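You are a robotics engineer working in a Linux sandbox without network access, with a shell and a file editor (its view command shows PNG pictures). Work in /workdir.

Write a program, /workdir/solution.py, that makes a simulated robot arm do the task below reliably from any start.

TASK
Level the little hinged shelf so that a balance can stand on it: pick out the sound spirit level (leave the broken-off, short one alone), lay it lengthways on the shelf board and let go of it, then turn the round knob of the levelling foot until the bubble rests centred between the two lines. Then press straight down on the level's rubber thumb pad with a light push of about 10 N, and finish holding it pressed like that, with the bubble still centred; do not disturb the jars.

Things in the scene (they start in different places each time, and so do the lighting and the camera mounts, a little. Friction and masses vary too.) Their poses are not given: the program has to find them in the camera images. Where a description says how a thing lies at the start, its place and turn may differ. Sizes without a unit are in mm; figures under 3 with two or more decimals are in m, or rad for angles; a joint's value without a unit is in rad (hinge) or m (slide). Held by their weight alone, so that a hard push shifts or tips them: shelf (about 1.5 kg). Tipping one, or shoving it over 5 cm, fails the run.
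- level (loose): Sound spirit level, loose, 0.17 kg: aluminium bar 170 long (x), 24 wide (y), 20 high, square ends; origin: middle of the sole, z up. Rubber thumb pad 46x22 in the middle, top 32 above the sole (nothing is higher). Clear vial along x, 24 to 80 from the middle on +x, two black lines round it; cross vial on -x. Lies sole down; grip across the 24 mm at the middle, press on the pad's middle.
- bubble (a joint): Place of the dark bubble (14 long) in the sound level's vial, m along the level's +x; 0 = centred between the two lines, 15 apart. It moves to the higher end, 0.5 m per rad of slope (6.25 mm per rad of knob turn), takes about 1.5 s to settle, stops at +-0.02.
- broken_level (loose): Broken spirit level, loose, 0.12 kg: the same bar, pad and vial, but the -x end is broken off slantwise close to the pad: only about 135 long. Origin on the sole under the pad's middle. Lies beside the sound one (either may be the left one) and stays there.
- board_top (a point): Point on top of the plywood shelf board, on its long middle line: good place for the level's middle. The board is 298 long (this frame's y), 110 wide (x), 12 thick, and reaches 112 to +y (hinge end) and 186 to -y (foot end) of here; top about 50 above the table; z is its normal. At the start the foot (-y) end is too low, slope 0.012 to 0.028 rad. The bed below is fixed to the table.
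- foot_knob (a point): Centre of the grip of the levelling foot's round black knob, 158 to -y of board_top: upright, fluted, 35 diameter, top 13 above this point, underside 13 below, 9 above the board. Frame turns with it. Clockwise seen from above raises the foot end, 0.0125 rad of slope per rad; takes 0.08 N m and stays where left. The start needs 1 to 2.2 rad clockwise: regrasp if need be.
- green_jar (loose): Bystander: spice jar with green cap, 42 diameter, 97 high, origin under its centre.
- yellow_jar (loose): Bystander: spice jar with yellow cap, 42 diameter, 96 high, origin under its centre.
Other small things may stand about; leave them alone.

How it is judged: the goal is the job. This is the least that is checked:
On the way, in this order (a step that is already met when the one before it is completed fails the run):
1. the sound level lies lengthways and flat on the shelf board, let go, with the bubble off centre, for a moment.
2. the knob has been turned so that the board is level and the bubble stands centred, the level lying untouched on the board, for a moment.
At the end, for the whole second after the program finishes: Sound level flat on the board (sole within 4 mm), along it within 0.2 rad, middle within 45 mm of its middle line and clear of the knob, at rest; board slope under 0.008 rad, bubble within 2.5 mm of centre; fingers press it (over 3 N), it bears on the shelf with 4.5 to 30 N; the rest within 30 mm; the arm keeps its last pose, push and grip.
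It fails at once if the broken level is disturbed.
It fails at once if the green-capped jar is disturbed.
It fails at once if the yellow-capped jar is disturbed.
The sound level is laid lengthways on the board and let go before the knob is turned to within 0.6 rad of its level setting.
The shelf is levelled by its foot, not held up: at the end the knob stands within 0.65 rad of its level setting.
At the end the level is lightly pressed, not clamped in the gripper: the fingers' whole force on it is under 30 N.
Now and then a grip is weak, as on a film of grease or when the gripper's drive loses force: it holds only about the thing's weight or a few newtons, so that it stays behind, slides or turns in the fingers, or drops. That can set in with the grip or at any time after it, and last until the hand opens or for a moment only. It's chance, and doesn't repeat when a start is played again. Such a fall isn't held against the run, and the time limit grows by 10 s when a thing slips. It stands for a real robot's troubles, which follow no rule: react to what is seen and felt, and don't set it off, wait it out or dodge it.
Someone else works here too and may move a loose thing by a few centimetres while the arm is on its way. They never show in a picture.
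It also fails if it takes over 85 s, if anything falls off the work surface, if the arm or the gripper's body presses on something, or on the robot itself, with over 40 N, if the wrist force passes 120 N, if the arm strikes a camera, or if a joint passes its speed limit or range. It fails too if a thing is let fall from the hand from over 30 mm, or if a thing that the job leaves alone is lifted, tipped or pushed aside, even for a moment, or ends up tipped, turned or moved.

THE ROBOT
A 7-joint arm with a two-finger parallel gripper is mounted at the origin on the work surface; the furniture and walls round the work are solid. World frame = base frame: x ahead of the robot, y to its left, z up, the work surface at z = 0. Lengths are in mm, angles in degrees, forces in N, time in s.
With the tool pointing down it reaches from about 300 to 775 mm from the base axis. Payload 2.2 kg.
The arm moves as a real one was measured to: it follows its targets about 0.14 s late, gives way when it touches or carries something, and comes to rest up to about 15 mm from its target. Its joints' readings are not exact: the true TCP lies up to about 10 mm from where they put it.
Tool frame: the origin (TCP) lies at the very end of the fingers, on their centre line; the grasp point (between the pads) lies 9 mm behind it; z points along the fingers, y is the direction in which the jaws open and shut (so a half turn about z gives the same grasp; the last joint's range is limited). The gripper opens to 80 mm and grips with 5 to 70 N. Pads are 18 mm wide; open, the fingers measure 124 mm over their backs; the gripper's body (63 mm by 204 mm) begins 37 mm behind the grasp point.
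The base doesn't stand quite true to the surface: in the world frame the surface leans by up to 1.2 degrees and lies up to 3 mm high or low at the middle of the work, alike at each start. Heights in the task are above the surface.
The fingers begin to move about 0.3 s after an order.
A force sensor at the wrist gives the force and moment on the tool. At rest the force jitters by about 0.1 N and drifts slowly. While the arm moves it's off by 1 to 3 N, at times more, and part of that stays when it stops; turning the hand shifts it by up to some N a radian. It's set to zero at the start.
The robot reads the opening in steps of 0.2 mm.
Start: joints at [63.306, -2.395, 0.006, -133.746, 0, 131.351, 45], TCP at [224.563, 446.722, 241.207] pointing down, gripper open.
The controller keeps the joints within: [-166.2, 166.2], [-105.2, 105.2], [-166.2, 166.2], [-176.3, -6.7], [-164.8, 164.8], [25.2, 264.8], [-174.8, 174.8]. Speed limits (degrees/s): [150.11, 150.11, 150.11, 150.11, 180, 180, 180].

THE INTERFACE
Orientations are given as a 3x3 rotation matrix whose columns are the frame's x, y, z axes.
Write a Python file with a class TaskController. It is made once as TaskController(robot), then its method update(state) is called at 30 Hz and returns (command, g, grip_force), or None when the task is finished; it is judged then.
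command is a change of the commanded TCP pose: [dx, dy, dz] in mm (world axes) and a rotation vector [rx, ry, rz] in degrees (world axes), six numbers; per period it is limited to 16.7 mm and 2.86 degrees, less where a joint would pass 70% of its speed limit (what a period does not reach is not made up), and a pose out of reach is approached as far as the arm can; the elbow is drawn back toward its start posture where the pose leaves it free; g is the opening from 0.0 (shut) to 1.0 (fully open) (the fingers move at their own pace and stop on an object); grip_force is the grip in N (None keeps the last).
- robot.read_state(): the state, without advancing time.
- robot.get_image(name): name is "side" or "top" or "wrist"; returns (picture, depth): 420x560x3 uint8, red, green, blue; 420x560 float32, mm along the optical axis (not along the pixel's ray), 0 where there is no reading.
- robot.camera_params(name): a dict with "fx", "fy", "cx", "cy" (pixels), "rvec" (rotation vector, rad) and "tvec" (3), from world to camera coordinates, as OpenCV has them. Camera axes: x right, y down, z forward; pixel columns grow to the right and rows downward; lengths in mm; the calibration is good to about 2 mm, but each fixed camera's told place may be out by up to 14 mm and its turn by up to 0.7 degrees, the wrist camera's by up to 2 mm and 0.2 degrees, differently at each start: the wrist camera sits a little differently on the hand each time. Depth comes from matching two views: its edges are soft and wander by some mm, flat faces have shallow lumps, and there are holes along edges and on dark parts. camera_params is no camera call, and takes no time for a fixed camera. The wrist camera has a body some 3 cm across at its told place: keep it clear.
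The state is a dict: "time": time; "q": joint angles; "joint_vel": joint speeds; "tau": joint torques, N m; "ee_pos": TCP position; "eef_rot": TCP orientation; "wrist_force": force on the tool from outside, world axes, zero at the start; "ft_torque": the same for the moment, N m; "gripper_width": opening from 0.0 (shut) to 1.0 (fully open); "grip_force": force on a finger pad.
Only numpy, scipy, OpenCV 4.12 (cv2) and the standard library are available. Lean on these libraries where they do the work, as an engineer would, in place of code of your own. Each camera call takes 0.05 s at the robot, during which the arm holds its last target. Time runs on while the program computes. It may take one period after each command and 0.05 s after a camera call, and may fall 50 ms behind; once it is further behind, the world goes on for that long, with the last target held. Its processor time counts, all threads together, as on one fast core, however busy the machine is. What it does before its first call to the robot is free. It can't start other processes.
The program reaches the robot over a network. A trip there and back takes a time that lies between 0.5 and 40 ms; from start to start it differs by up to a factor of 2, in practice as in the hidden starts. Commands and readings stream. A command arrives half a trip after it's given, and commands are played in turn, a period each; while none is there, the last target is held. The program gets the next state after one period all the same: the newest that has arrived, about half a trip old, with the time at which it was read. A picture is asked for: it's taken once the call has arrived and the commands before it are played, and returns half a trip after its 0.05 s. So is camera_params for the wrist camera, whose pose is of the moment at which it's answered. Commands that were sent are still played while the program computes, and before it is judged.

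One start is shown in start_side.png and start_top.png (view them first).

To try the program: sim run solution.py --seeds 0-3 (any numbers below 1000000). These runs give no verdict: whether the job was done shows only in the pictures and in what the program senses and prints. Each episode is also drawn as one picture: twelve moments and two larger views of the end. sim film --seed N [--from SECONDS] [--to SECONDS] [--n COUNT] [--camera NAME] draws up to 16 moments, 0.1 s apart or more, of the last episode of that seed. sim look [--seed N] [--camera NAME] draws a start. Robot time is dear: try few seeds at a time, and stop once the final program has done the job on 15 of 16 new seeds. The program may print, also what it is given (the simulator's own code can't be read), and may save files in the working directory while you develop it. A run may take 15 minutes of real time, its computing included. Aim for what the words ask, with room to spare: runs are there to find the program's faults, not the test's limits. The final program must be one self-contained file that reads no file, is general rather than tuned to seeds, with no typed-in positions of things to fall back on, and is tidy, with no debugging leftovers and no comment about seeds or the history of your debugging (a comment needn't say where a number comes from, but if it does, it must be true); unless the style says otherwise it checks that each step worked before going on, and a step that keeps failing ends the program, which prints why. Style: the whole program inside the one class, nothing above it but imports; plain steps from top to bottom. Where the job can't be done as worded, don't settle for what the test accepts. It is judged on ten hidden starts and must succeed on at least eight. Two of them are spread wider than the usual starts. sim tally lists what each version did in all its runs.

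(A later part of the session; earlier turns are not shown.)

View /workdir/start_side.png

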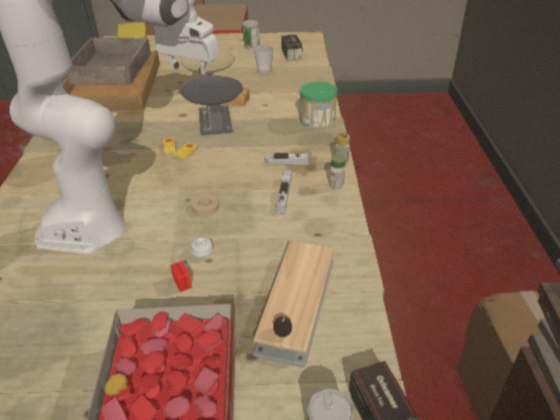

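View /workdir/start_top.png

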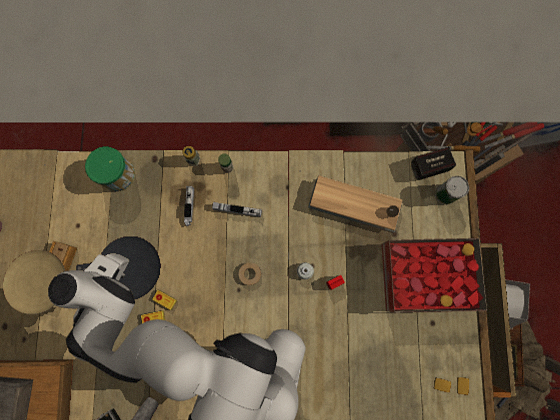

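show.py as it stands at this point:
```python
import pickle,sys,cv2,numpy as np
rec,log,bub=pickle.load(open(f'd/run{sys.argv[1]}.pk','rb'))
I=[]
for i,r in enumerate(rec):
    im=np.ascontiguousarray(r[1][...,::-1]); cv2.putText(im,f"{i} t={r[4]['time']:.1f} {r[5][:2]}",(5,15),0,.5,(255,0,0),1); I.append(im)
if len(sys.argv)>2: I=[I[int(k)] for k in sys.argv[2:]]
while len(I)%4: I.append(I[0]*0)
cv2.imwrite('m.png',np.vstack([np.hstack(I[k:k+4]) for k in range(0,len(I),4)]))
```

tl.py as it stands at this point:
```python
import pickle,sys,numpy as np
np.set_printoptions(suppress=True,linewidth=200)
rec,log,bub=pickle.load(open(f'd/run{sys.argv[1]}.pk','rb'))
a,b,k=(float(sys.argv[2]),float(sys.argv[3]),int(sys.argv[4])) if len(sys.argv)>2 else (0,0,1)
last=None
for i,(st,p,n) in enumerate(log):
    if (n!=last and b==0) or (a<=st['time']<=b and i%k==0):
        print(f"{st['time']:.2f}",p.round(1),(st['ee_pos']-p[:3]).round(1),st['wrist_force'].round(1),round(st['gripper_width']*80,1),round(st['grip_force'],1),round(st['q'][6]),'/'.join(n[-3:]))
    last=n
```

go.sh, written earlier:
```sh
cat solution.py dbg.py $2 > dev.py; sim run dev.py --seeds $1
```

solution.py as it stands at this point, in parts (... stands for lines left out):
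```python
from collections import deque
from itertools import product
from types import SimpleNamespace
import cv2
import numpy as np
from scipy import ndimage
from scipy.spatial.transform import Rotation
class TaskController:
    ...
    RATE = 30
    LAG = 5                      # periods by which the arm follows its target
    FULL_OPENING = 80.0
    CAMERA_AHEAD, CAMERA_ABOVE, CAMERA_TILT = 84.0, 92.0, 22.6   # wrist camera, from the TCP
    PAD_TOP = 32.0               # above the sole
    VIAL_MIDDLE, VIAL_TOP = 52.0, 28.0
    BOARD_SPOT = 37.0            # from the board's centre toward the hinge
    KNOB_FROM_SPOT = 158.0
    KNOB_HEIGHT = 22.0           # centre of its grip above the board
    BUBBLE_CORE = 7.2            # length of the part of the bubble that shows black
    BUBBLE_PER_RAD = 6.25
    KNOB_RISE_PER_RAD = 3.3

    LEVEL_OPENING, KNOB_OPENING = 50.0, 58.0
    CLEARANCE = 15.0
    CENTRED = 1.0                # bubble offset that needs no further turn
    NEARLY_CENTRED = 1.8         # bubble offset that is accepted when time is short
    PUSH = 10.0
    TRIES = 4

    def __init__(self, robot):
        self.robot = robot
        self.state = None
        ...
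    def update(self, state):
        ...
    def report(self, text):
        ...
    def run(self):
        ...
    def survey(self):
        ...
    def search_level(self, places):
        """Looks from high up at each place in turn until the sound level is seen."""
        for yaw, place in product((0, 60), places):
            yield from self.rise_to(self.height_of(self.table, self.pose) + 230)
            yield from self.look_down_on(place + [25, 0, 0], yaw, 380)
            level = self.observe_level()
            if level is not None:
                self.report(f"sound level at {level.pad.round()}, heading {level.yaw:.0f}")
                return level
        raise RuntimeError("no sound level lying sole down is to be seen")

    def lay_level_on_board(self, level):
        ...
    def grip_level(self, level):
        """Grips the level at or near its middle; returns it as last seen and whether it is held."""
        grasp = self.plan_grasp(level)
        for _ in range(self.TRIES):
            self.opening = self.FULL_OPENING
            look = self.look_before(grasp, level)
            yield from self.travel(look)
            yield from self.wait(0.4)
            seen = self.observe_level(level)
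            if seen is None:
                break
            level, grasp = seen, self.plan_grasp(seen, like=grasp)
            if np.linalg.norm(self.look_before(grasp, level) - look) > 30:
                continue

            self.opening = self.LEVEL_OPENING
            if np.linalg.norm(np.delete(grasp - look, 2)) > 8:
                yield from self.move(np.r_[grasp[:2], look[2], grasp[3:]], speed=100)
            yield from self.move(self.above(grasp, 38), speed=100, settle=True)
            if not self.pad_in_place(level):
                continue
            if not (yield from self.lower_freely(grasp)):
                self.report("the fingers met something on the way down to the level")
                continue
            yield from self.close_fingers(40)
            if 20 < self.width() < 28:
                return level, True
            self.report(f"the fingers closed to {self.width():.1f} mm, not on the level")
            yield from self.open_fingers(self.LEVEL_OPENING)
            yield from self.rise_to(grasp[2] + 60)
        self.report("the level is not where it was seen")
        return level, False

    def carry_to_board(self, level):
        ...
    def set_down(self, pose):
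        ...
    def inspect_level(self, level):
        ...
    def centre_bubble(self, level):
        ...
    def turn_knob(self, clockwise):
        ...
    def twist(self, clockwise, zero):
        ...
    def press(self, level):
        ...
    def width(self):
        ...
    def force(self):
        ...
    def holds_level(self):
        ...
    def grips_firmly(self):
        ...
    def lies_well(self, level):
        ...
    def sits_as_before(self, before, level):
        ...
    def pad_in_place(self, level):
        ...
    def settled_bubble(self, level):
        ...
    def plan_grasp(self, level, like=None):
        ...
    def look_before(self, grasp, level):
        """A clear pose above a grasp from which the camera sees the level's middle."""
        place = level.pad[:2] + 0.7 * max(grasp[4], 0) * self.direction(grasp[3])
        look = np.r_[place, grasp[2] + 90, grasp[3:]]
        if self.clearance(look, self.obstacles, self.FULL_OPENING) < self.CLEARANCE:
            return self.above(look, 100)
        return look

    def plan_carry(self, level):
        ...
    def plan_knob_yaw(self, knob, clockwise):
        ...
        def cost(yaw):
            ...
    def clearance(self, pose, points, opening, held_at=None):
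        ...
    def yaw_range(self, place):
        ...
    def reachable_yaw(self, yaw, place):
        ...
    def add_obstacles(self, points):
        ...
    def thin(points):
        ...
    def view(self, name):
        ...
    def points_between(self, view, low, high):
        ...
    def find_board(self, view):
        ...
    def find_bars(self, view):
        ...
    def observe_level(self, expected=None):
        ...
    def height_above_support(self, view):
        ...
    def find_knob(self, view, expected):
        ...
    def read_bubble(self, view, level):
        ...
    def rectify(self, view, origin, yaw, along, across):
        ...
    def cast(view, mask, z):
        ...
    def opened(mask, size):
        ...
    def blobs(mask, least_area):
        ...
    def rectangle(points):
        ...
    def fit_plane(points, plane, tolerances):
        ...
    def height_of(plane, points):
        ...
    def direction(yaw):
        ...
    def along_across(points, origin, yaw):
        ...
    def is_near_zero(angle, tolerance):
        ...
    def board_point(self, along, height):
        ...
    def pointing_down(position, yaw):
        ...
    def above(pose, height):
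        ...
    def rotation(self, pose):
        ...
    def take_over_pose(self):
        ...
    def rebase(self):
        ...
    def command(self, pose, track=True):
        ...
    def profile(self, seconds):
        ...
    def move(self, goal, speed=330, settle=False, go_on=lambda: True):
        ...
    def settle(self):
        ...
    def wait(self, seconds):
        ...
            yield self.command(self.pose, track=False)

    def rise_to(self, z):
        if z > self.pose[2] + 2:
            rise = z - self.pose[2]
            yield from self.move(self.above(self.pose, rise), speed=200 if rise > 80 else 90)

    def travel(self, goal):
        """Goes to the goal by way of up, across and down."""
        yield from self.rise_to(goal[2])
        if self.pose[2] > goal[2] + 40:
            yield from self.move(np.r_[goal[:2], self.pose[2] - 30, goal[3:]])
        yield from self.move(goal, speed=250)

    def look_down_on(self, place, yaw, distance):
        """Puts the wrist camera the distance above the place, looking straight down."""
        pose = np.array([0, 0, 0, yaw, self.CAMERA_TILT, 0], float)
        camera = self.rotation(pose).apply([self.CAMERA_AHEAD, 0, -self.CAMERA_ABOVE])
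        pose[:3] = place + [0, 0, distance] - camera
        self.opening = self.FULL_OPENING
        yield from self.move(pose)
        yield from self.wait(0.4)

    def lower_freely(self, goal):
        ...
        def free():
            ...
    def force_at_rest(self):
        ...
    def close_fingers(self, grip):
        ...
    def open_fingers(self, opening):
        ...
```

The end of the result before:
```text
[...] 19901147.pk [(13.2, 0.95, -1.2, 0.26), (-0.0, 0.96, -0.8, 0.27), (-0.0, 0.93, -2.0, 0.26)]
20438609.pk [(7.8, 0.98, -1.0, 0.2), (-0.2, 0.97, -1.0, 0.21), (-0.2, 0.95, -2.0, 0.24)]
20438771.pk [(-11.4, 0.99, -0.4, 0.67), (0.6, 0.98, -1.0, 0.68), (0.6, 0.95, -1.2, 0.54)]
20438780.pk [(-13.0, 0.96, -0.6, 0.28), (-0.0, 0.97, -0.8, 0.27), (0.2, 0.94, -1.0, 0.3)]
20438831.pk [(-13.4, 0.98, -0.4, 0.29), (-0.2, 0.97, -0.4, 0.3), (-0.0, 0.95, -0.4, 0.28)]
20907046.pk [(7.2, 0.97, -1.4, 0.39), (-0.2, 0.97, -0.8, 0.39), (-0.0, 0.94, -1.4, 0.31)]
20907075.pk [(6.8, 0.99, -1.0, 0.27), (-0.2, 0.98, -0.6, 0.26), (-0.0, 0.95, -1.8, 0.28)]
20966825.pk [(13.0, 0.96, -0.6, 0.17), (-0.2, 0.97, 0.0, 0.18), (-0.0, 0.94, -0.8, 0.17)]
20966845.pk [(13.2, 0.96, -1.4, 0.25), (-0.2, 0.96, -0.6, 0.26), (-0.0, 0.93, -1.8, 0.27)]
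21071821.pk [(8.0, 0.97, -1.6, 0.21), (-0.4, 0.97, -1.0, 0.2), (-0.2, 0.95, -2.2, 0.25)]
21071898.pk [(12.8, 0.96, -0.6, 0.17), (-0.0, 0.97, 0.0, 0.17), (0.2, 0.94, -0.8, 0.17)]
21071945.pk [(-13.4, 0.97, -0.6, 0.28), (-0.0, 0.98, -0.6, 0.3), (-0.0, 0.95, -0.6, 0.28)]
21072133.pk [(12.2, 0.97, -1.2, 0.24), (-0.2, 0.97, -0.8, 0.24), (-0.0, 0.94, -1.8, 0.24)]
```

```bash
cd /workdir; sim run solution.py --seeds 1000-1007 | grep -v printed
```

```text
seed 1000: ran (45.76 s, 0.84 s of it while the program computed)
  peaks (forces smoothed over 0.04 s; joint_speed as a share of its limit): {'wrist_N': 11.15, 'joint_speed': 0.52}; upsets: ['level was moved 30 mm at 1.0 s']
      3.3 s  shelf at [ 592. -215.   44.], heading 79
      5.7 s  sound level at [462. 304.  28.], heading 165
     21.4 s  level set down on the board
     25.4 s  bubble +13.0 mm off centre
     35.3 s  knob turned 119 degrees clockwise
     39.0 s  bubble -0.2 mm off centre
     44.3 s  pressing with 9.5 N, bubble -0.0 mm off centre
     44.3 s  done
seed 1001: ran (43.27 s, 0.62 s of it while the program computed)
  peaks (forces smoothed over 0.04 s; joint_speed as a share of its limit): {'wrist_N': 12.13, 'joint_speed': 0.43}; upsets: ['level was moved 31 mm at 6.5 s']
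      2.8 s  shelf at [519. -77.  45.], heading 101
      4.8 s  sound level at [442. 256.  28.], heading 189
     20.9 s  level set down on the board
     24.7 s  bubble +7.2 mm off centre
     33.5 s  knob turned 66 degrees clockwise
     36.9 s  bubble -0.4 mm off centre
     41.8 s  pressing with 9.4 N, bubble -0.4 mm off centre
     41.8 s  done
seed 1002: ran (44.4 s, 0.68 s of it while the program computed)
  peaks (forces smoothed over 0.04 s; joint_speed as a share of its limit): {'wrist_N': 10.73, 'joint_speed': 0.48}
      3.3 s  shelf at [ 631. -216.   47.], heading 85
      5.1 s  sound level at [503.  52.  29.], heading 238
     20.9 s  level set down on the board
     24.7 s  bubble -8.4 mm off centre
     33.8 s  knob turned 77 degrees clockwise
     37.2 s  bubble +0.2 mm off centre
     42.9 s  pressing with 9.3 N, bubble +0.2 mm off centre
     42.9 s  done
seed 1003: ran (30.78 s, 1.23 s of it while the program computed)
  peaks (forces smoothed over 0.04 s; joint_speed as a share of its limit): {'wrist_N': 1.98, 'joint_speed': 0.71}; upsets: ['level was moved 34 mm at 6.4 s']
      3.1 s  shelf at [ 516. -194.   45.], heading 95
      5.7 s  sound level at [581. 313.  26.], heading 229
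     10.0 s  the level is not where it was seen
     12.7 s  sound level at [567. 343.  26.], heading 229
     15.6 s  the level is not where it was seen
     18.2 s  sound level at [567. 343.  26.], heading 229
     21.2 s  the level is not where it was seen
     23.8 s  sound level at [567. 343.  26.], heading 229
     26.8 s  the level is not where it was seen
     29.4 s  sound level at [567. 343.  26.], heading 229
     29.4 s  stopped: could not lay the level on the board
seed 1004: ran (44.76 s, 0.82 s of it while the program computed)
  peaks (forces smoothed over 0.04 s; joint_speed as a share of its limit): {'wrist_N': 10.74, 'joint_speed': 0.49}; upsets: ['level was moved 32 mm at 7.6 s']
      3.3 s  shelf at [ 566. -264.   47.], heading 85
      5.6 s  sound level at [544. 158.  29.], heading 255
     22.1 s  level set down on the board
     26.1 s  bubble -10.6 mm off centre
     34.5 s  knob turned 97 degrees clockwise
     37.9 s  bubble +0.2 mm off centre
     43.3 s  pressing with 9.3 N, bubble +0.4 mm off centre
     43.3 s  done
seed 1005: ran (64.2 s, 1.55 s of it while the program computed)
  peaks (forces smoothed over 0.04 s; joint_speed as a share of its limit): {'wrist_N': 10.0, 'joint_speed': 0.45}
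      3.1 s  shelf at [ 602. -160.   44.], heading 94
      5.2 s  sound level at [609. 200.  27.], heading 333
     18.6 s  the grip gave way in the lift: setting the level back
     41.6 s  level set down on the board
     43.4 s  bubble -13.8 mm off centre
     53.9 s  knob turned 127 degrees clockwise
     57.3 s  bubble -0.0 mm off centre
     62.7 s  pressing with 9.2 N, bubble +0.2 mm off centre
     62.7 s  done
seed 1006: ran (43.08 s, 0.52 s of it while the program computed)
  peaks (forces smoothed over 0.04 s; joint_speed as a share of its limit): {'wrist_N': 11.01, 'joint_speed': 0.54}; upsets: ['level was moved 27 mm at 6.7 s']
      2.9 s  shelf at [589. -94.  44.], heading 80
      4.8 s  sound level at [451. 210.  27.], heading 230
     19.8 s  level set down on the board
     23.6 s  bubble -8.2 mm off centre
     32.8 s  knob turned 75 degrees clockwise
     36.2 s  bubble -0.0 mm off centre
     41.6 s  pressing with 9.3 N, bubble +0.2 mm off centre
     41.6 s  done
seed 1007: ran (73.75 s, 1.89 s of it while the program computed)
  peaks (forces smoothed over 0.04 s; joint_speed as a share of its limit): {'wrist_N': 12.78, 'joint_speed': 0.65}; upsets: ['level was moved 19 mm at 5.8 s']
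      2.8 s  shelf at [ 416. -111.   46.], heading 78
      4.9 s  sound level at [590. 232.  27.], heading 219
     17.4 s  the grip gave way in the lift: setting the level back
     29.9 s  the grip gave way in the lift: setting the level back
     52.9 s  level set down on the board
     54.6 s  bubble -9.4 mm off centre
     64.1 s  knob turned 86 degrees clockwise
     67.4 s  bubble +0.4 mm off centre
     72.3 s  pressing with 9.6 N, bubble +0.6 mm off centre
     72.3 s  done
seed 1000 drawn, picture: /workdir/pics/film_46_1000.png
seed 1001 drawn, picture: /workdir/pics/film_46_1001.png
seed 1002 drawn, picture: /workdir/pics/film_46_1002.png
seed 1003 drawn, picture: /workdir/pics/film_46_1003.png
seed 1004 drawn, picture: /workdir/pics/film_46_1004.png
seed 1005 drawn, picture: /workdir/pics/film_46_1005.png
seed 1006 drawn, picture: /workdir/pics/film_46_1006.png
seed 1007 drawn, picture: /workdir/pics/film_46_1007.png
8 run
```

```bash
cd /workdir; cat > stop.py <<'E'
_V=TaskController.update
def _v(s,st):
    if 'set_down' in (s.log[-1][2] if s.log else []) and not s.log[-1][2].count('x') and st['time']>16 and s.state['ee_pos'][2]>45 or st['time']>24: s.steps=iter(())
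    return _V(s,st)
TaskController.update=_v
E
sh go.sh 1003,1005,1007 stop.py | grep -v printed
```

View /workdir/pics/film_46_1003.png

View /workdir/pics/film_46_1007.png

```text
seed 1003: ran (25.32 s, 1.07 s of it while the program computed)
  peaks (forces smoothed over 0.04 s; joint_speed as a share of its limit): {'wrist_N': 1.98, 'joint_speed': 0.71}; upsets: ['level was moved 34 mm at 6.3 s']
    tag 21362565
      3.0 s  shelf at [ 516. -194.   45.], heading 95
      5.6 s  sound level at [581. 313.  26.], heading 229
       grasp [574.2 305.    2.   49.   30.    0. ] room 17.9 shift 11 slope -0.0 pad h 32.0
       grasp [551.7 322.6   1.2  49.2  30.    0. ] room 18.8 shift 26 slope -0.0 pad h 32.0
      9.9 s  the level is not where it was seen
     12.5 s  sound level at [567. 343.  26.], heading 229
       grasp [550.  324.2   2.1  48.9  30.    0. ] room 19.9 shift 26 slope -0.0 pad h 32.0
     15.4 s  the level is not where it was seen
     18.0 s  sound level at [567. 343.  26.], heading 229
       grasp [549.9 324.    2.2  48.8  30.    0. ] room 19.7 shift 26 slope -0.0 pad h 32.0
     21.0 s  the level is not where it was seen
     23.6 s  sound level at [567. 343.  26.], heading 229
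       grasp [550.  323.8   2.3  48.9  30.    0. ] room 20.2 shift 26 slope -0.0 pad h 32.1
seed 1005: ran (22.88 s, 0.61 s of it while the program computed)
  peaks (forces smoothed over 0.04 s; joint_speed as a share of its limit): {'wrist_N': 2.73, 'joint_speed': 0.39}
    tag 21362573
      3.1 s  shelf at [ 602. -160.   44.], heading 94
      5.2 s  sound level at [609. 200.  27.], heading 333
       grasp [598.6 207.1   6.4 -26.5  20.   10. ] room 10.8 shift -12 slope -0.0 pad h 32.2
       grasp [599.8 204.5   9.  -26.7  30.   10. ] room 10.7 shift -11 slope -0.0 pad h 32.1
       grasp [600.1 204.2   9.  -26.7  30.   10. ] room 11.7 shift -11 slope -0.0 pad h 32.1
       carry [ 600. -112.  138.  -86.   30.   10.] h 80 room 34.3
seed 1007: ran (23.71 s, 0.61 s of it while the program computed)
  peaks (forces smoothed over 0.04 s; joint_speed as a share of its limit): {'wrist_N': 2.85, 'joint_speed': 0.65}; upsets: ['level was moved 19 mm at 5.7 s']
    tag 21362547
      2.7 s  shelf at [ 416. -110.   46.], heading 79
      4.8 s  sound level at [590. 232.  27.], heading 219
       grasp [557.7 205.5   6.4  39.3  20.    0. ] room 12.2 shift 42 slope -0.0 pad h 32.2
       grasp [631.  274.9   1.  219.5  20.    0. ] room 17.7 shift -42 slope -0.0 pad h 32.1
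       grasp [629.3 274.3   1.1 219.5  20.    0. ] room 16.6 shift -42 slope -0.0 pad h 32.1
       carry [ 416. -115.  104.   79.   20.    0.] h 50 room 2.4
seed 1003 drawn, picture: /workdir/pics/film_49_1003.png
seed 1005 drawn, picture: /workdir/pics/film_49_1005.png
seed 1007 drawn, picture: /workdir/pics/film_49_1007.png
3 run
```

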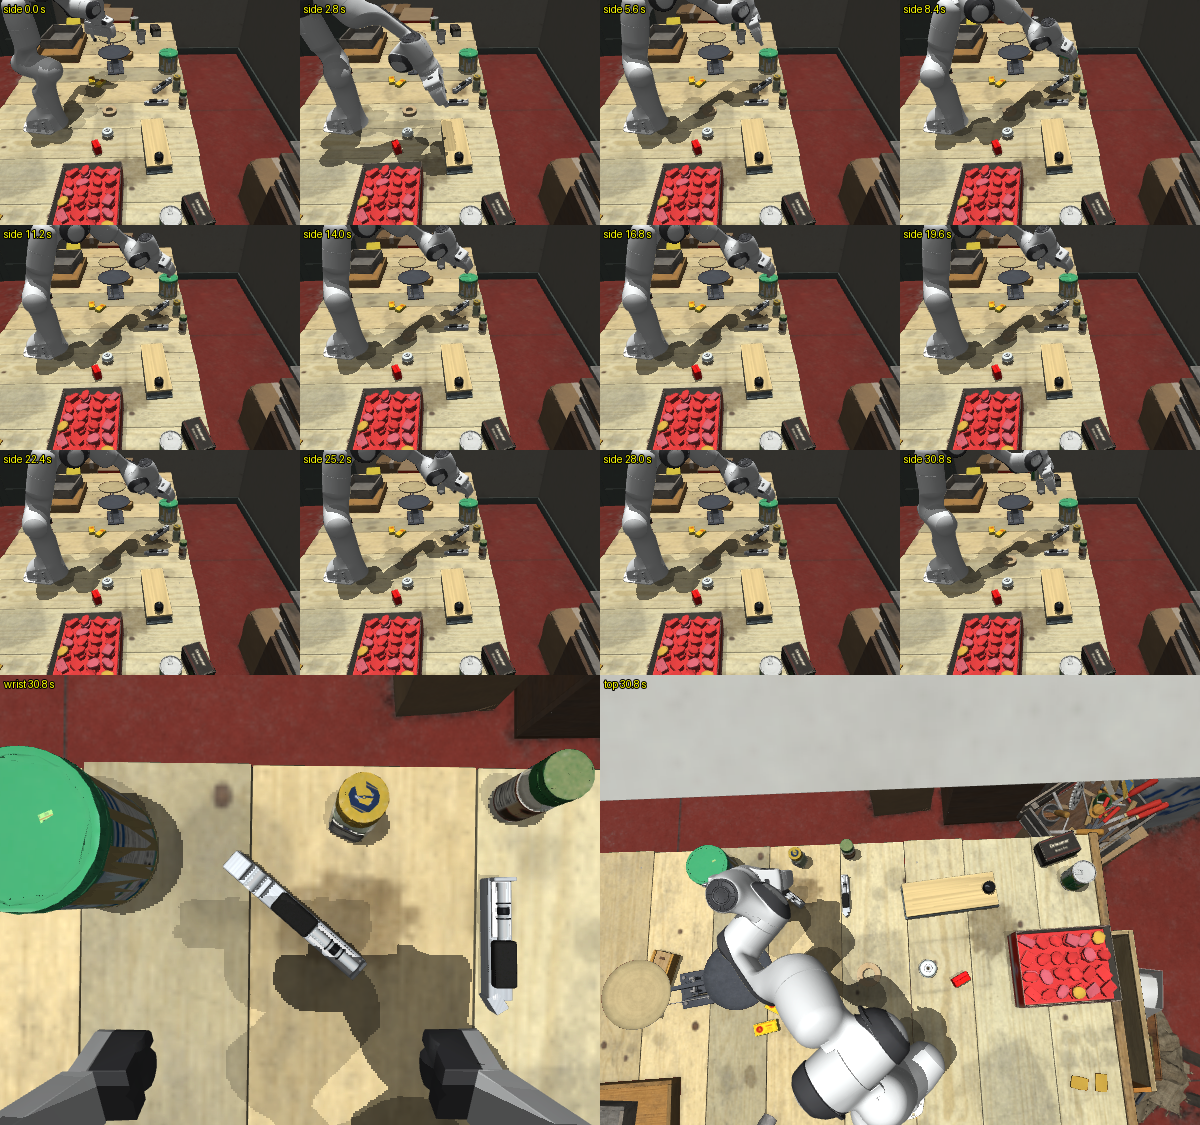

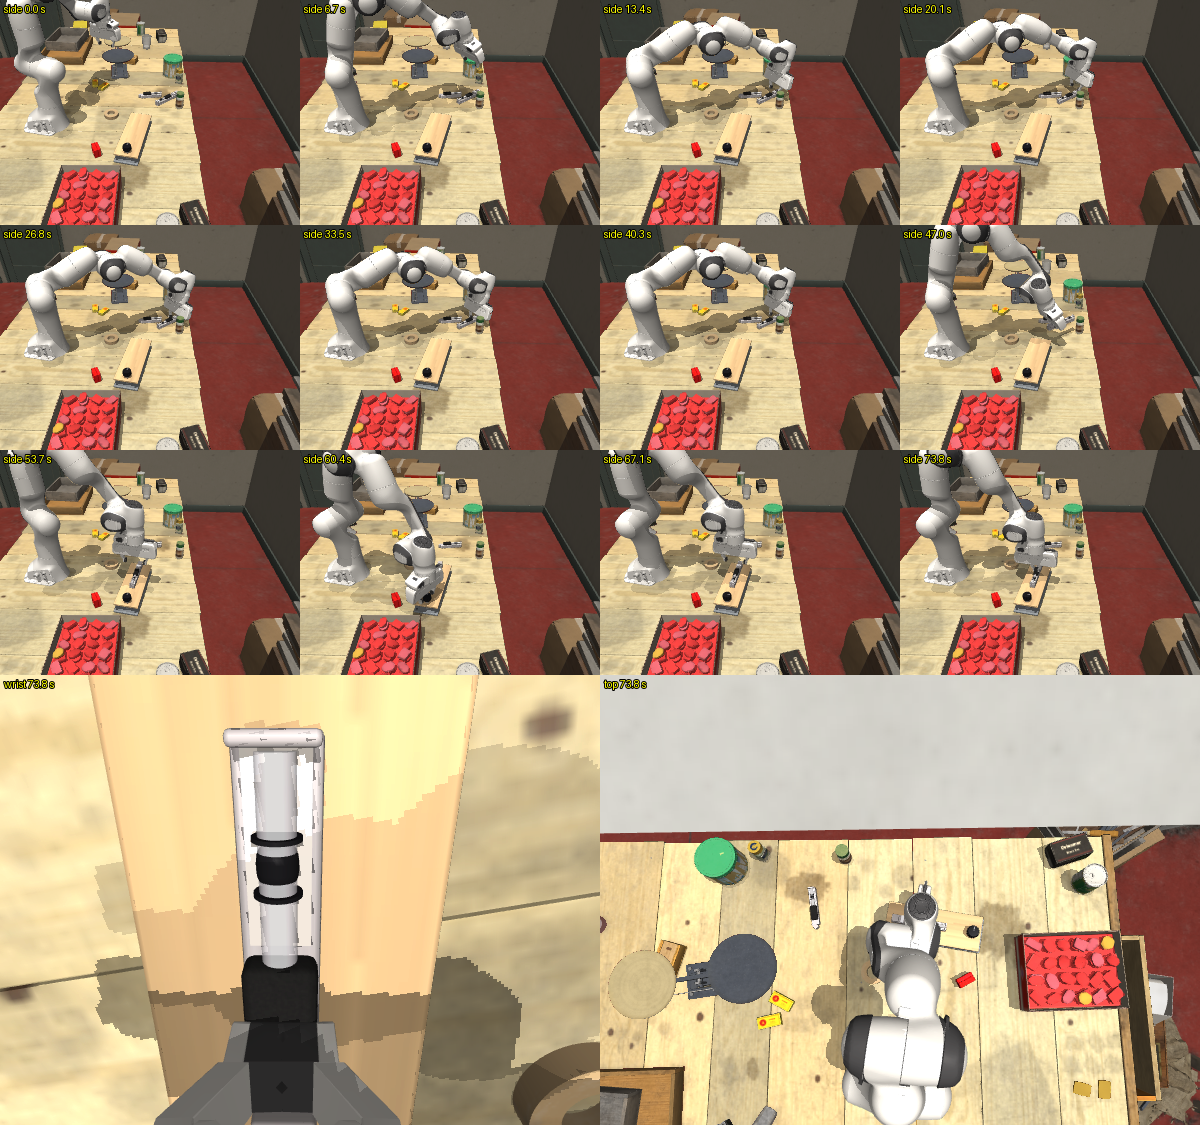

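```bash
cd /workdir; python3 show.py 21362565 3 4 5 7; cp m.png a.png; python3 show.py 21362547 4 5 7 9;  python3 -c "
import cv2,numpy as np
cv2.imwrite('m.png',np.vstack([cv2.imread('a.png'),cv2.imread('m.png')]))"; python3 tl.py 21362565 | head -14;  python3 tl.py 21362547; python3 tl.py 21362573
```

View /workdir/m.png

```text
0.00 [224.9 446.7 241.2  63.3   0.    0. ] [-0.   0.1 -0. ] [0. 0. 0.] 80.0 0.0 45 survey/look_down_on/move
2.63 [ 487.3 -183.6  266.7    4.1   22.6    0. ] [-9.   3.3  0.1] [ 0.3 -1.5 -0.3] 80.0 0.0 13 survey/look_down_on/wait
3.03 [ 487.3 -183.5  266.7    4.1   22.6    0. ] [-0.2  1.  -1.3] [-0.   0.4 -0.2] 80.0 0.0 12 search_level/look_down_on/move
5.18 [573.2 335.8 289.6   0.   22.6   0. ] [-4.6 -5.  -2.1] [0.  0.8 0.2] 80.0 0.0 91 search_level/look_down_on/wait
5.58 [573.2 335.8 289.6   0.   22.6   0. ] [ 5.3 -1.8 -3.5] [-0.1  0.1 -0. ] 80.0 0.0 91 grip_level/travel/move
7.62 [595.  328.7 192.   49.   30.    0. ] [ 1.6 -1.2 -0.4] [-0.2 -0.9 -1.6] 80.0 0.0 8 lay_level_on_board/grip_level/wait
8.02 [595.  328.7 192.   49.   30.    0. ] [ 0.8  0.5 -7.9] [ 0.1  0.3 -0.2] 80.0 0.0 8 grip_level/travel/move
9.46 [582.2 357.7  91.2  49.2  30.    0. ] [-5.2 -2.4  1. ] [-0.8 -0.3 -0.8] 80.0 0.0 9 lay_level_on_board/grip_level/wait
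9.86 [582.2 357.7  91.2  49.2  30.    0. ] [ 2.4  1.7 -4.9] [ 0.2 -0.1  0.2] 80.0 0.0 9 search_level/rise_to/move
11.01 [582.2 357.7 222.8  49.2  30.    0. ] [ 5.3  4.  -0.5] [0.5 0.2 1.3] 80.0 0.0 13 search_level/look_down_on/move
12.11 [549.8 342.2 288.3  -0.   22.6   0. ] [-4.3 -4.4  1.5] [-0.1 -0.1  0.7] 80.0 0.0 89 search_level/look_down_on/wait
12.51 [549.8 342.2 288.3   0.   22.6   0. ] [-4.3 -5.4  2.5] [ 0.   0.1 -0.2] 80.0 0.0 91 grip_level/travel/move
14.98 [580.7 359.2  92.1  48.9  30.    0. ] [-3.4 -1.  -0.5] [-0.3  0.  -1.1] 80.0 0.0 7 lay_level_on_board/grip_level/wait
15.38 [580.7 359.2  92.2  48.9  30.    0. ] [2.8 2.4 1. ] [ 0.1 -0.  -0.1] 80.0 0.0 7 search_level/rise_to/move
0.00 [224.9 446.7 241.2  63.3   0.    0. ] [-0.   0.1 -0. ] [0. 0. 0.] 80.0 0.0 45 survey/look_down_on/move
2.30 [ 372.8 -109.3  280.9   -9.9   22.6    0. ] [-10.2   6.2   1.1] [ 0.  -0.8  0. ] 80.0 0.0 54 survey/look_down_on/wait
2.70 [ 372.8 -109.2  280.9   -9.9   22.6    0. ] [-3.5 -2.1 -3. ] [0.  0.1 0.2] 80.0 0.0 54 search_level/look_down_on/move
4.44 [561.5 232.8 298.7  -0.   22.6   0. ] [-2.5 -4.3 -2.4] [0.5 1.3 0.5] 80.0 0.0 80 search_level/look_down_on/wait
4.84 [561.5 232.8 298.7   0.   22.6   0. ] [ 5.8  1.1 -4. ] [0.1 0.1 0.2] 80.0 0.0 80 grip_level/travel/move
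7.21 [601.1 240.9  96.4  39.3  20.    0. ] [-2.3 -0.3 -0.8] [-0.3 -0.  -0.7] 80.0 0.0 14 lay_level_on_board/grip_level/wait
7.61 [601.1 240.9  96.4  39.3  20.    0. ] [ 2.   1.4 -0.1] [-0.3 -0.3  0.2] 80.0 0.0 14 grip_level/travel/move
10.66 [588.  239.2  91.  219.5  20.    0. ] [ 3.   4.1 -5.9] [ 0.4  0.8 -0.8] 80.0 0.0 -139 lay_level_on_board/grip_level/wait
11.06 [588.  239.3  91.  219.5  20.    0. ] [ 7.  -2.  -1.5] [ 0.4 -0.   0.3] 80.0 0.0 -143 lay_level_on_board/grip_level/move
13.16 [629.3 274.3  39.1 219.5  20.    0. ] [-2.1 -1.3 -3.6] [-0.3 -0.3 -0.6] 50.0 0.0 -146 grip_level/move/settle
14.16 [629.3 274.3  39.1 219.5  20.    0. ] [ 2.   1.1 -0.4] [0.1 0.1 0.7] 50.0 0.0 -147 move/settle/wait
14.29 [629.3 274.3  39.1 219.5  20.    0. ] [ 2.1  1.1 -0.5] [ 0.2 -0.2  0.6] 50.0 0.0 -147 grip_level/lower_freely/move
15.75 [629.3 274.3   1.1 219.5  20.    0. ] [-1.8 -1.   1.2] [0.  0.1 0.3] 50.0 0.0 -148 lay_level_on_board/grip_level/lower_freely
16.02 [629.3 274.3   1.1 219.5  20.    0. ] [-0.6 -0.3 -0.3] [ 0.4 -0.1  0.4] 50.0 0.0 -148 grip_level/close_fingers/wait
16.78 [629.3 274.3   1.1 219.5  20.    0. ] [-0.1  0.   0.3] [ 0.6  0.1 -0.2] 23.5 40.0 -148 lay_level_on_board/carry_to_board/move
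21.24 [ 415.6 -115.   104.4   78.6   20.     0. ] [-4.8 -1.1  0.7] [-1.9 -0.3 -0.9] 23.5 40.0 -87 carry_to_board/move/settle
22.24 [ 415.6 -115.   104.4   78.6   20.     0. ] [-2.4  2.   1.7] [ 0.2  0.5 -1.7] 23.5 40.0 -85 move/settle/wait
22.38 [ 415.6 -115.   104.4   78.6   20.     0. ] [-2.2  2.2  1.6] [ 0.   0.2 -1.6] 23.5 40.0 -85 set_down/force_at_rest/wait
22.41 [ 415.6 -115.   104.4   78.6   20.     0. ] [-2.2  2.2  1.6] [-0.1  0.1 -1.5] 23.7 20.0 -85 
0.00 [224.9 446.7 241.2  63.3   0.    0. ] [-0.   0.1 -0. ] [0. 0. 0.] 80.0 0.0 45 survey/look_down_on/move
2.67 [ 550.9 -173.   266.3    5.7   22.6    0. ] [-8.8  1.9  0.8] [ 0.1 -0.5  0.5] 80.0 0.0 5 survey/look_down_on/wait
3.08 [ 550.9 -172.9  266.3    5.7   22.6    0. ] [ 0.1 -0.6 -3.7] [ 0.2  0.2 -0.2] 80.0 0.0 5 search_level/look_down_on/move
4.75 [577.7 195.3 288.1   0.   22.6   0. ] [-6.8 -3.6  1.4] [-0.   1.7 -0.1] 80.0 0.0 74 search_level/look_down_on/wait
5.15 [577.7 195.3 288.   -0.   22.6   0. ] [ 0.3 -0.1 -2.5] [ 0.3 -0.  -0.3] 80.0 0.0 75 grip_level/travel/move
7.33 [621.2 194.1  96.4 -26.5  20.   10. ] [-2.3 -0.3 -0.9] [ 0.1  0.6 -1.4] 80.0 0.0 102 lay_level_on_board/grip_level/wait
7.72 [621.2 194.1  96.4 -26.5  20.   10. ] [3.2 1.4 0.6] [ 0.   0.2 -0. ] 80.0 0.0 102 travel/rise_to/move
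8.88 [621.2 194.1 199.  -26.5  20.   10. ] [7.7 1.7 2.3] [0.1 0.6 1.6] 80.0 0.0 100 grip_level/travel/move
9.47 [627.4 188.9 199.  -26.7  30.   10. ] [-2.1 -0.2  0.4] [-0.2 -0.1 -0.3] 80.0 0.0 112 lay_level_on_board/grip_level/wait
9.88 [627.4 188.9 199.  -26.7  30.   10. ] [-3.5  1.1  1.1] [0.  0.1 0.5] 80.0 0.0 114 lay_level_on_board/grip_level/move
12.75 [600.1 204.2  47.  -26.7  30.   10. ] [ 0.   1.  -1.1] [-0.5  0.  -0.1] 50.0 0.0 130 grip_level/move/settle
13.75 [600.1 204.2  47.  -26.7  30.   10. ] [ 2.6 -0.2 -0.3] [-0.4  0.3 -0.2] 50.0 0.0 121 move/settle/wait
13.88 [600.1 204.2  47.  -26.7  30.   10. ] [ 2.5 -0.5 -0.2] [-0.4  0.5  0.1] 50.0 0.0 120 grip_level/lower_freely/move
15.33 [600.1 204.2   9.  -26.7  30.   10. ] [-1.6 -0.1  0.4] [ 0.   0.2 -0.1] 50.0 0.0 113 lay_level_on_board/grip_level/lower_freely
15.67 [600.1 204.2   9.  -26.7  30.   10. ] [-0.   0.1 -0.8] [0.1 0.4 0.5] 50.0 0.0 111 grip_level/close_fingers/wait
16.40 [600.1 204.2   9.  -26.7  30.   10. ] [ 0.7  0.6 -0.5] [-0.1  0.2  0.5] 24.8 37.3 108 lay_level_on_board/carry_to_board/move
20.42 [ 600.  -112.1  137.7  -86.    30.    10. ] [-9.1  0.7  4.7] [-0.4 -0.6 -1.7] 24.8 37.2 128 carry_to_board/move/settle
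21.42 [ 600.  -112.1  137.7  -86.    30.    10. ] [ 1.1 -0.4 -2.9] [ 0.1  0.3 -1.7] 24.8 37.1 135 move/settle/wait
21.55 [ 600.  -112.1  137.7  -86.    30.    10. ] [ 1.7 -0.6 -3.5] [ 0.1  0.1 -1.6] 24.8 37.1 136 set_down/force_at_rest/wait
21.58 [ 600.  -112.1  137.7  -86.    30.    10. ] [ 1.8 -0.8 -3.6] [ 0.1  0.1 -1.8] 25.0 18.9 136
```

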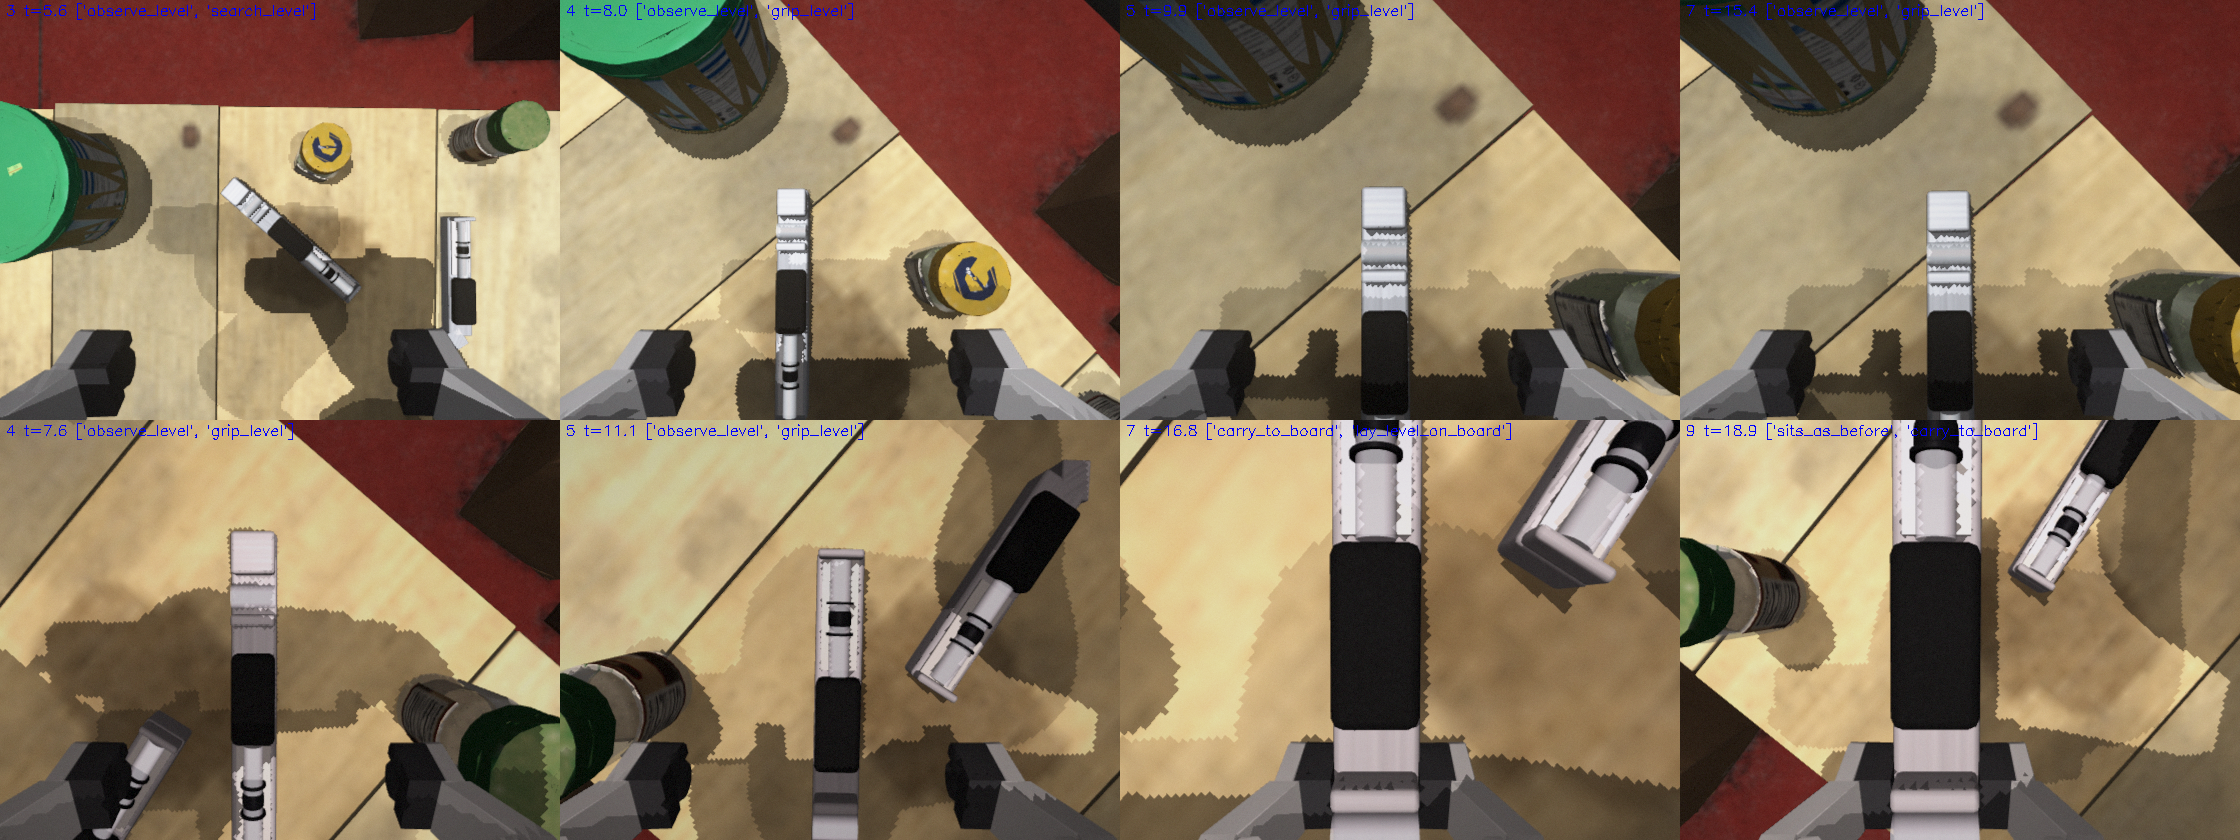

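```bash
cd /workdir; python3 - <<'E'
exec(open('ed.py').read())
rep("level.pad[:2] + 0.7 * max(grasp[4], 0)","level.pad[:2] - 1.1 * max(grasp[4], 0)")
between("            look = self.look_before(grasp, level)\n            yield from self.travel","            self.opening = self.LEVEL_OPENING\n            if np",'''            yield from self.travel(self.look_before(grasp, level))
            yield from self.wait(0.4)
            seen = self.observe_level(level)
            if seen is None:
                yield from self.rise_to(self.pose[2] + 100)
                yield from self.wait(0.4)
                seen = self.observe_level(level)
            if seen is None:
                break
            level, grasp = seen, self.plan_grasp(seen, like=grasp)
            if self.sideways_to(self.look_before(grasp, level)) > 30:
                continue

''')
rep('''            if np.linalg.norm(np.delete(grasp - look, 2)) > 8:
                yield from self.move(np.r_[grasp[:2], look[2], grasp[3:]], speed=100)
''','''            if self.sideways_to(grasp) > 8:
                yield from self.move(np.r_[grasp[:2], self.pose[2], grasp[3:]], speed=100)
''')
between("    def travel(self, goal):","    def look_down_on",'''    def sideways_to(self, goal):
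        """How far the hand is from the goal, in mm and degrees together, height apart."""
        return np.linalg.norm(np.delete(goal - self.pose, 2))

    def travel(self, goal):
        """Goes up, across and down to the goal, passing above the obstacles unless it is near."""
        height = goal[2]
        if self.sideways_to(goal) > 45 or self.pose[2] > goal[2] + 120:
            height = max(height, self.height_of(self.table, goal) + self.SAFE_HEIGHT)
        yield from self.rise_to(height)
        if height > goal[2]:
            yield from self.move(np.r_[goal[:2], height, goal[3:]])
        yield from self.move(goal, speed=250)

''')
rep("self.pose) + 230)","self.pose) + self.SAFE_HEIGHT)")
rep("    CLEARANCE = 15.0\n","    CLEARANCE = 15.0\n    SAFE_HEIGHT = 230.0          # of the TCP above the table, for moving over everything\n")
save()
E
sh go.sh 1003,542 | grep -v printed
```

```text
seed 1003: ran (46.09 s, 1.02 s of it while the program computed)
  peaks (forces smoothed over 0.04 s; joint_speed as a share of its limit): {'wrist_N': 11.81, 'joint_speed': 0.71}; upsets: ['level was moved 34 mm at 6.1 s']
    tag 21430646
      3.0 s  shelf at [ 516. -194.   45.], heading 95
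      5.6 s  sound level at [581. 313.  26.], heading 229
       grasp [574.2 305.    2.   49.   30.    0. ] room 17.9 shift 11 slope -0.0 pad h 32.0
       grasp [551.4 322.3   0.8  49.3  30.    0. ] room 19.8 shift 26 slope -0.0 pad h 32.1
       grasp [5.511e+02 3.222e+02 5.000e-01 4.910e+01 3.000e+01 0.000e+00] room 20.8 shift 26 slope -0.0 pad h 32.1
       carry [ 515. -183.   80.   95.   30.    0.] h 26 room 20.3
     22.9 s  level set down on the board
     26.7 s  bubble -8.8 mm off centre
     35.8 s  knob turned 81 degrees clockwise
     39.3 s  bubble +0.2 mm off centre
     44.5 s  pressing with 9.6 N, bubble +0.2 mm off centre
     44.5 s  done
seed 542: ran (50.17 s, 1.48 s of it while the program computed)
  peaks (forces smoothed over 0.04 s; joint_speed as a share of its limit): {'wrist_N': 10.96, 'joint_speed': 0.71}
    tag 21430817
      2.8 s  shelf at [603. -80.  44.], heading 73
      5.1 s  sound level at [391. 334.  29.], heading 254
       grasp [378.2 295.1  10.2  74.1  30.   10. ] room 9.2 shift 41 slope -0.0 pad h 32.0
       grasp [381.1 296.    9.8  74.2  30.   10. ] room 8.1 shift 41 slope -0.0 pad h 31.9
       carry [600. -83. 223.  73.  30.  10.] h 165 room 26.2
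     26.0 s  level set down on the board
     29.9 s  bubble -11.2 mm off centre
     40.0 s  knob turned 103 degrees clockwise
     43.4 s  bubble +0.2 mm off centre
     48.7 s  pressing with 9.3 N, bubble +0.4 mm off centre
     48.7 s  done
seed 542 drawn, picture: /workdir/pics/film_51_542.png
seed 1003 drawn, picture: /workdir/pics/film_51_1003.png
2 run
```

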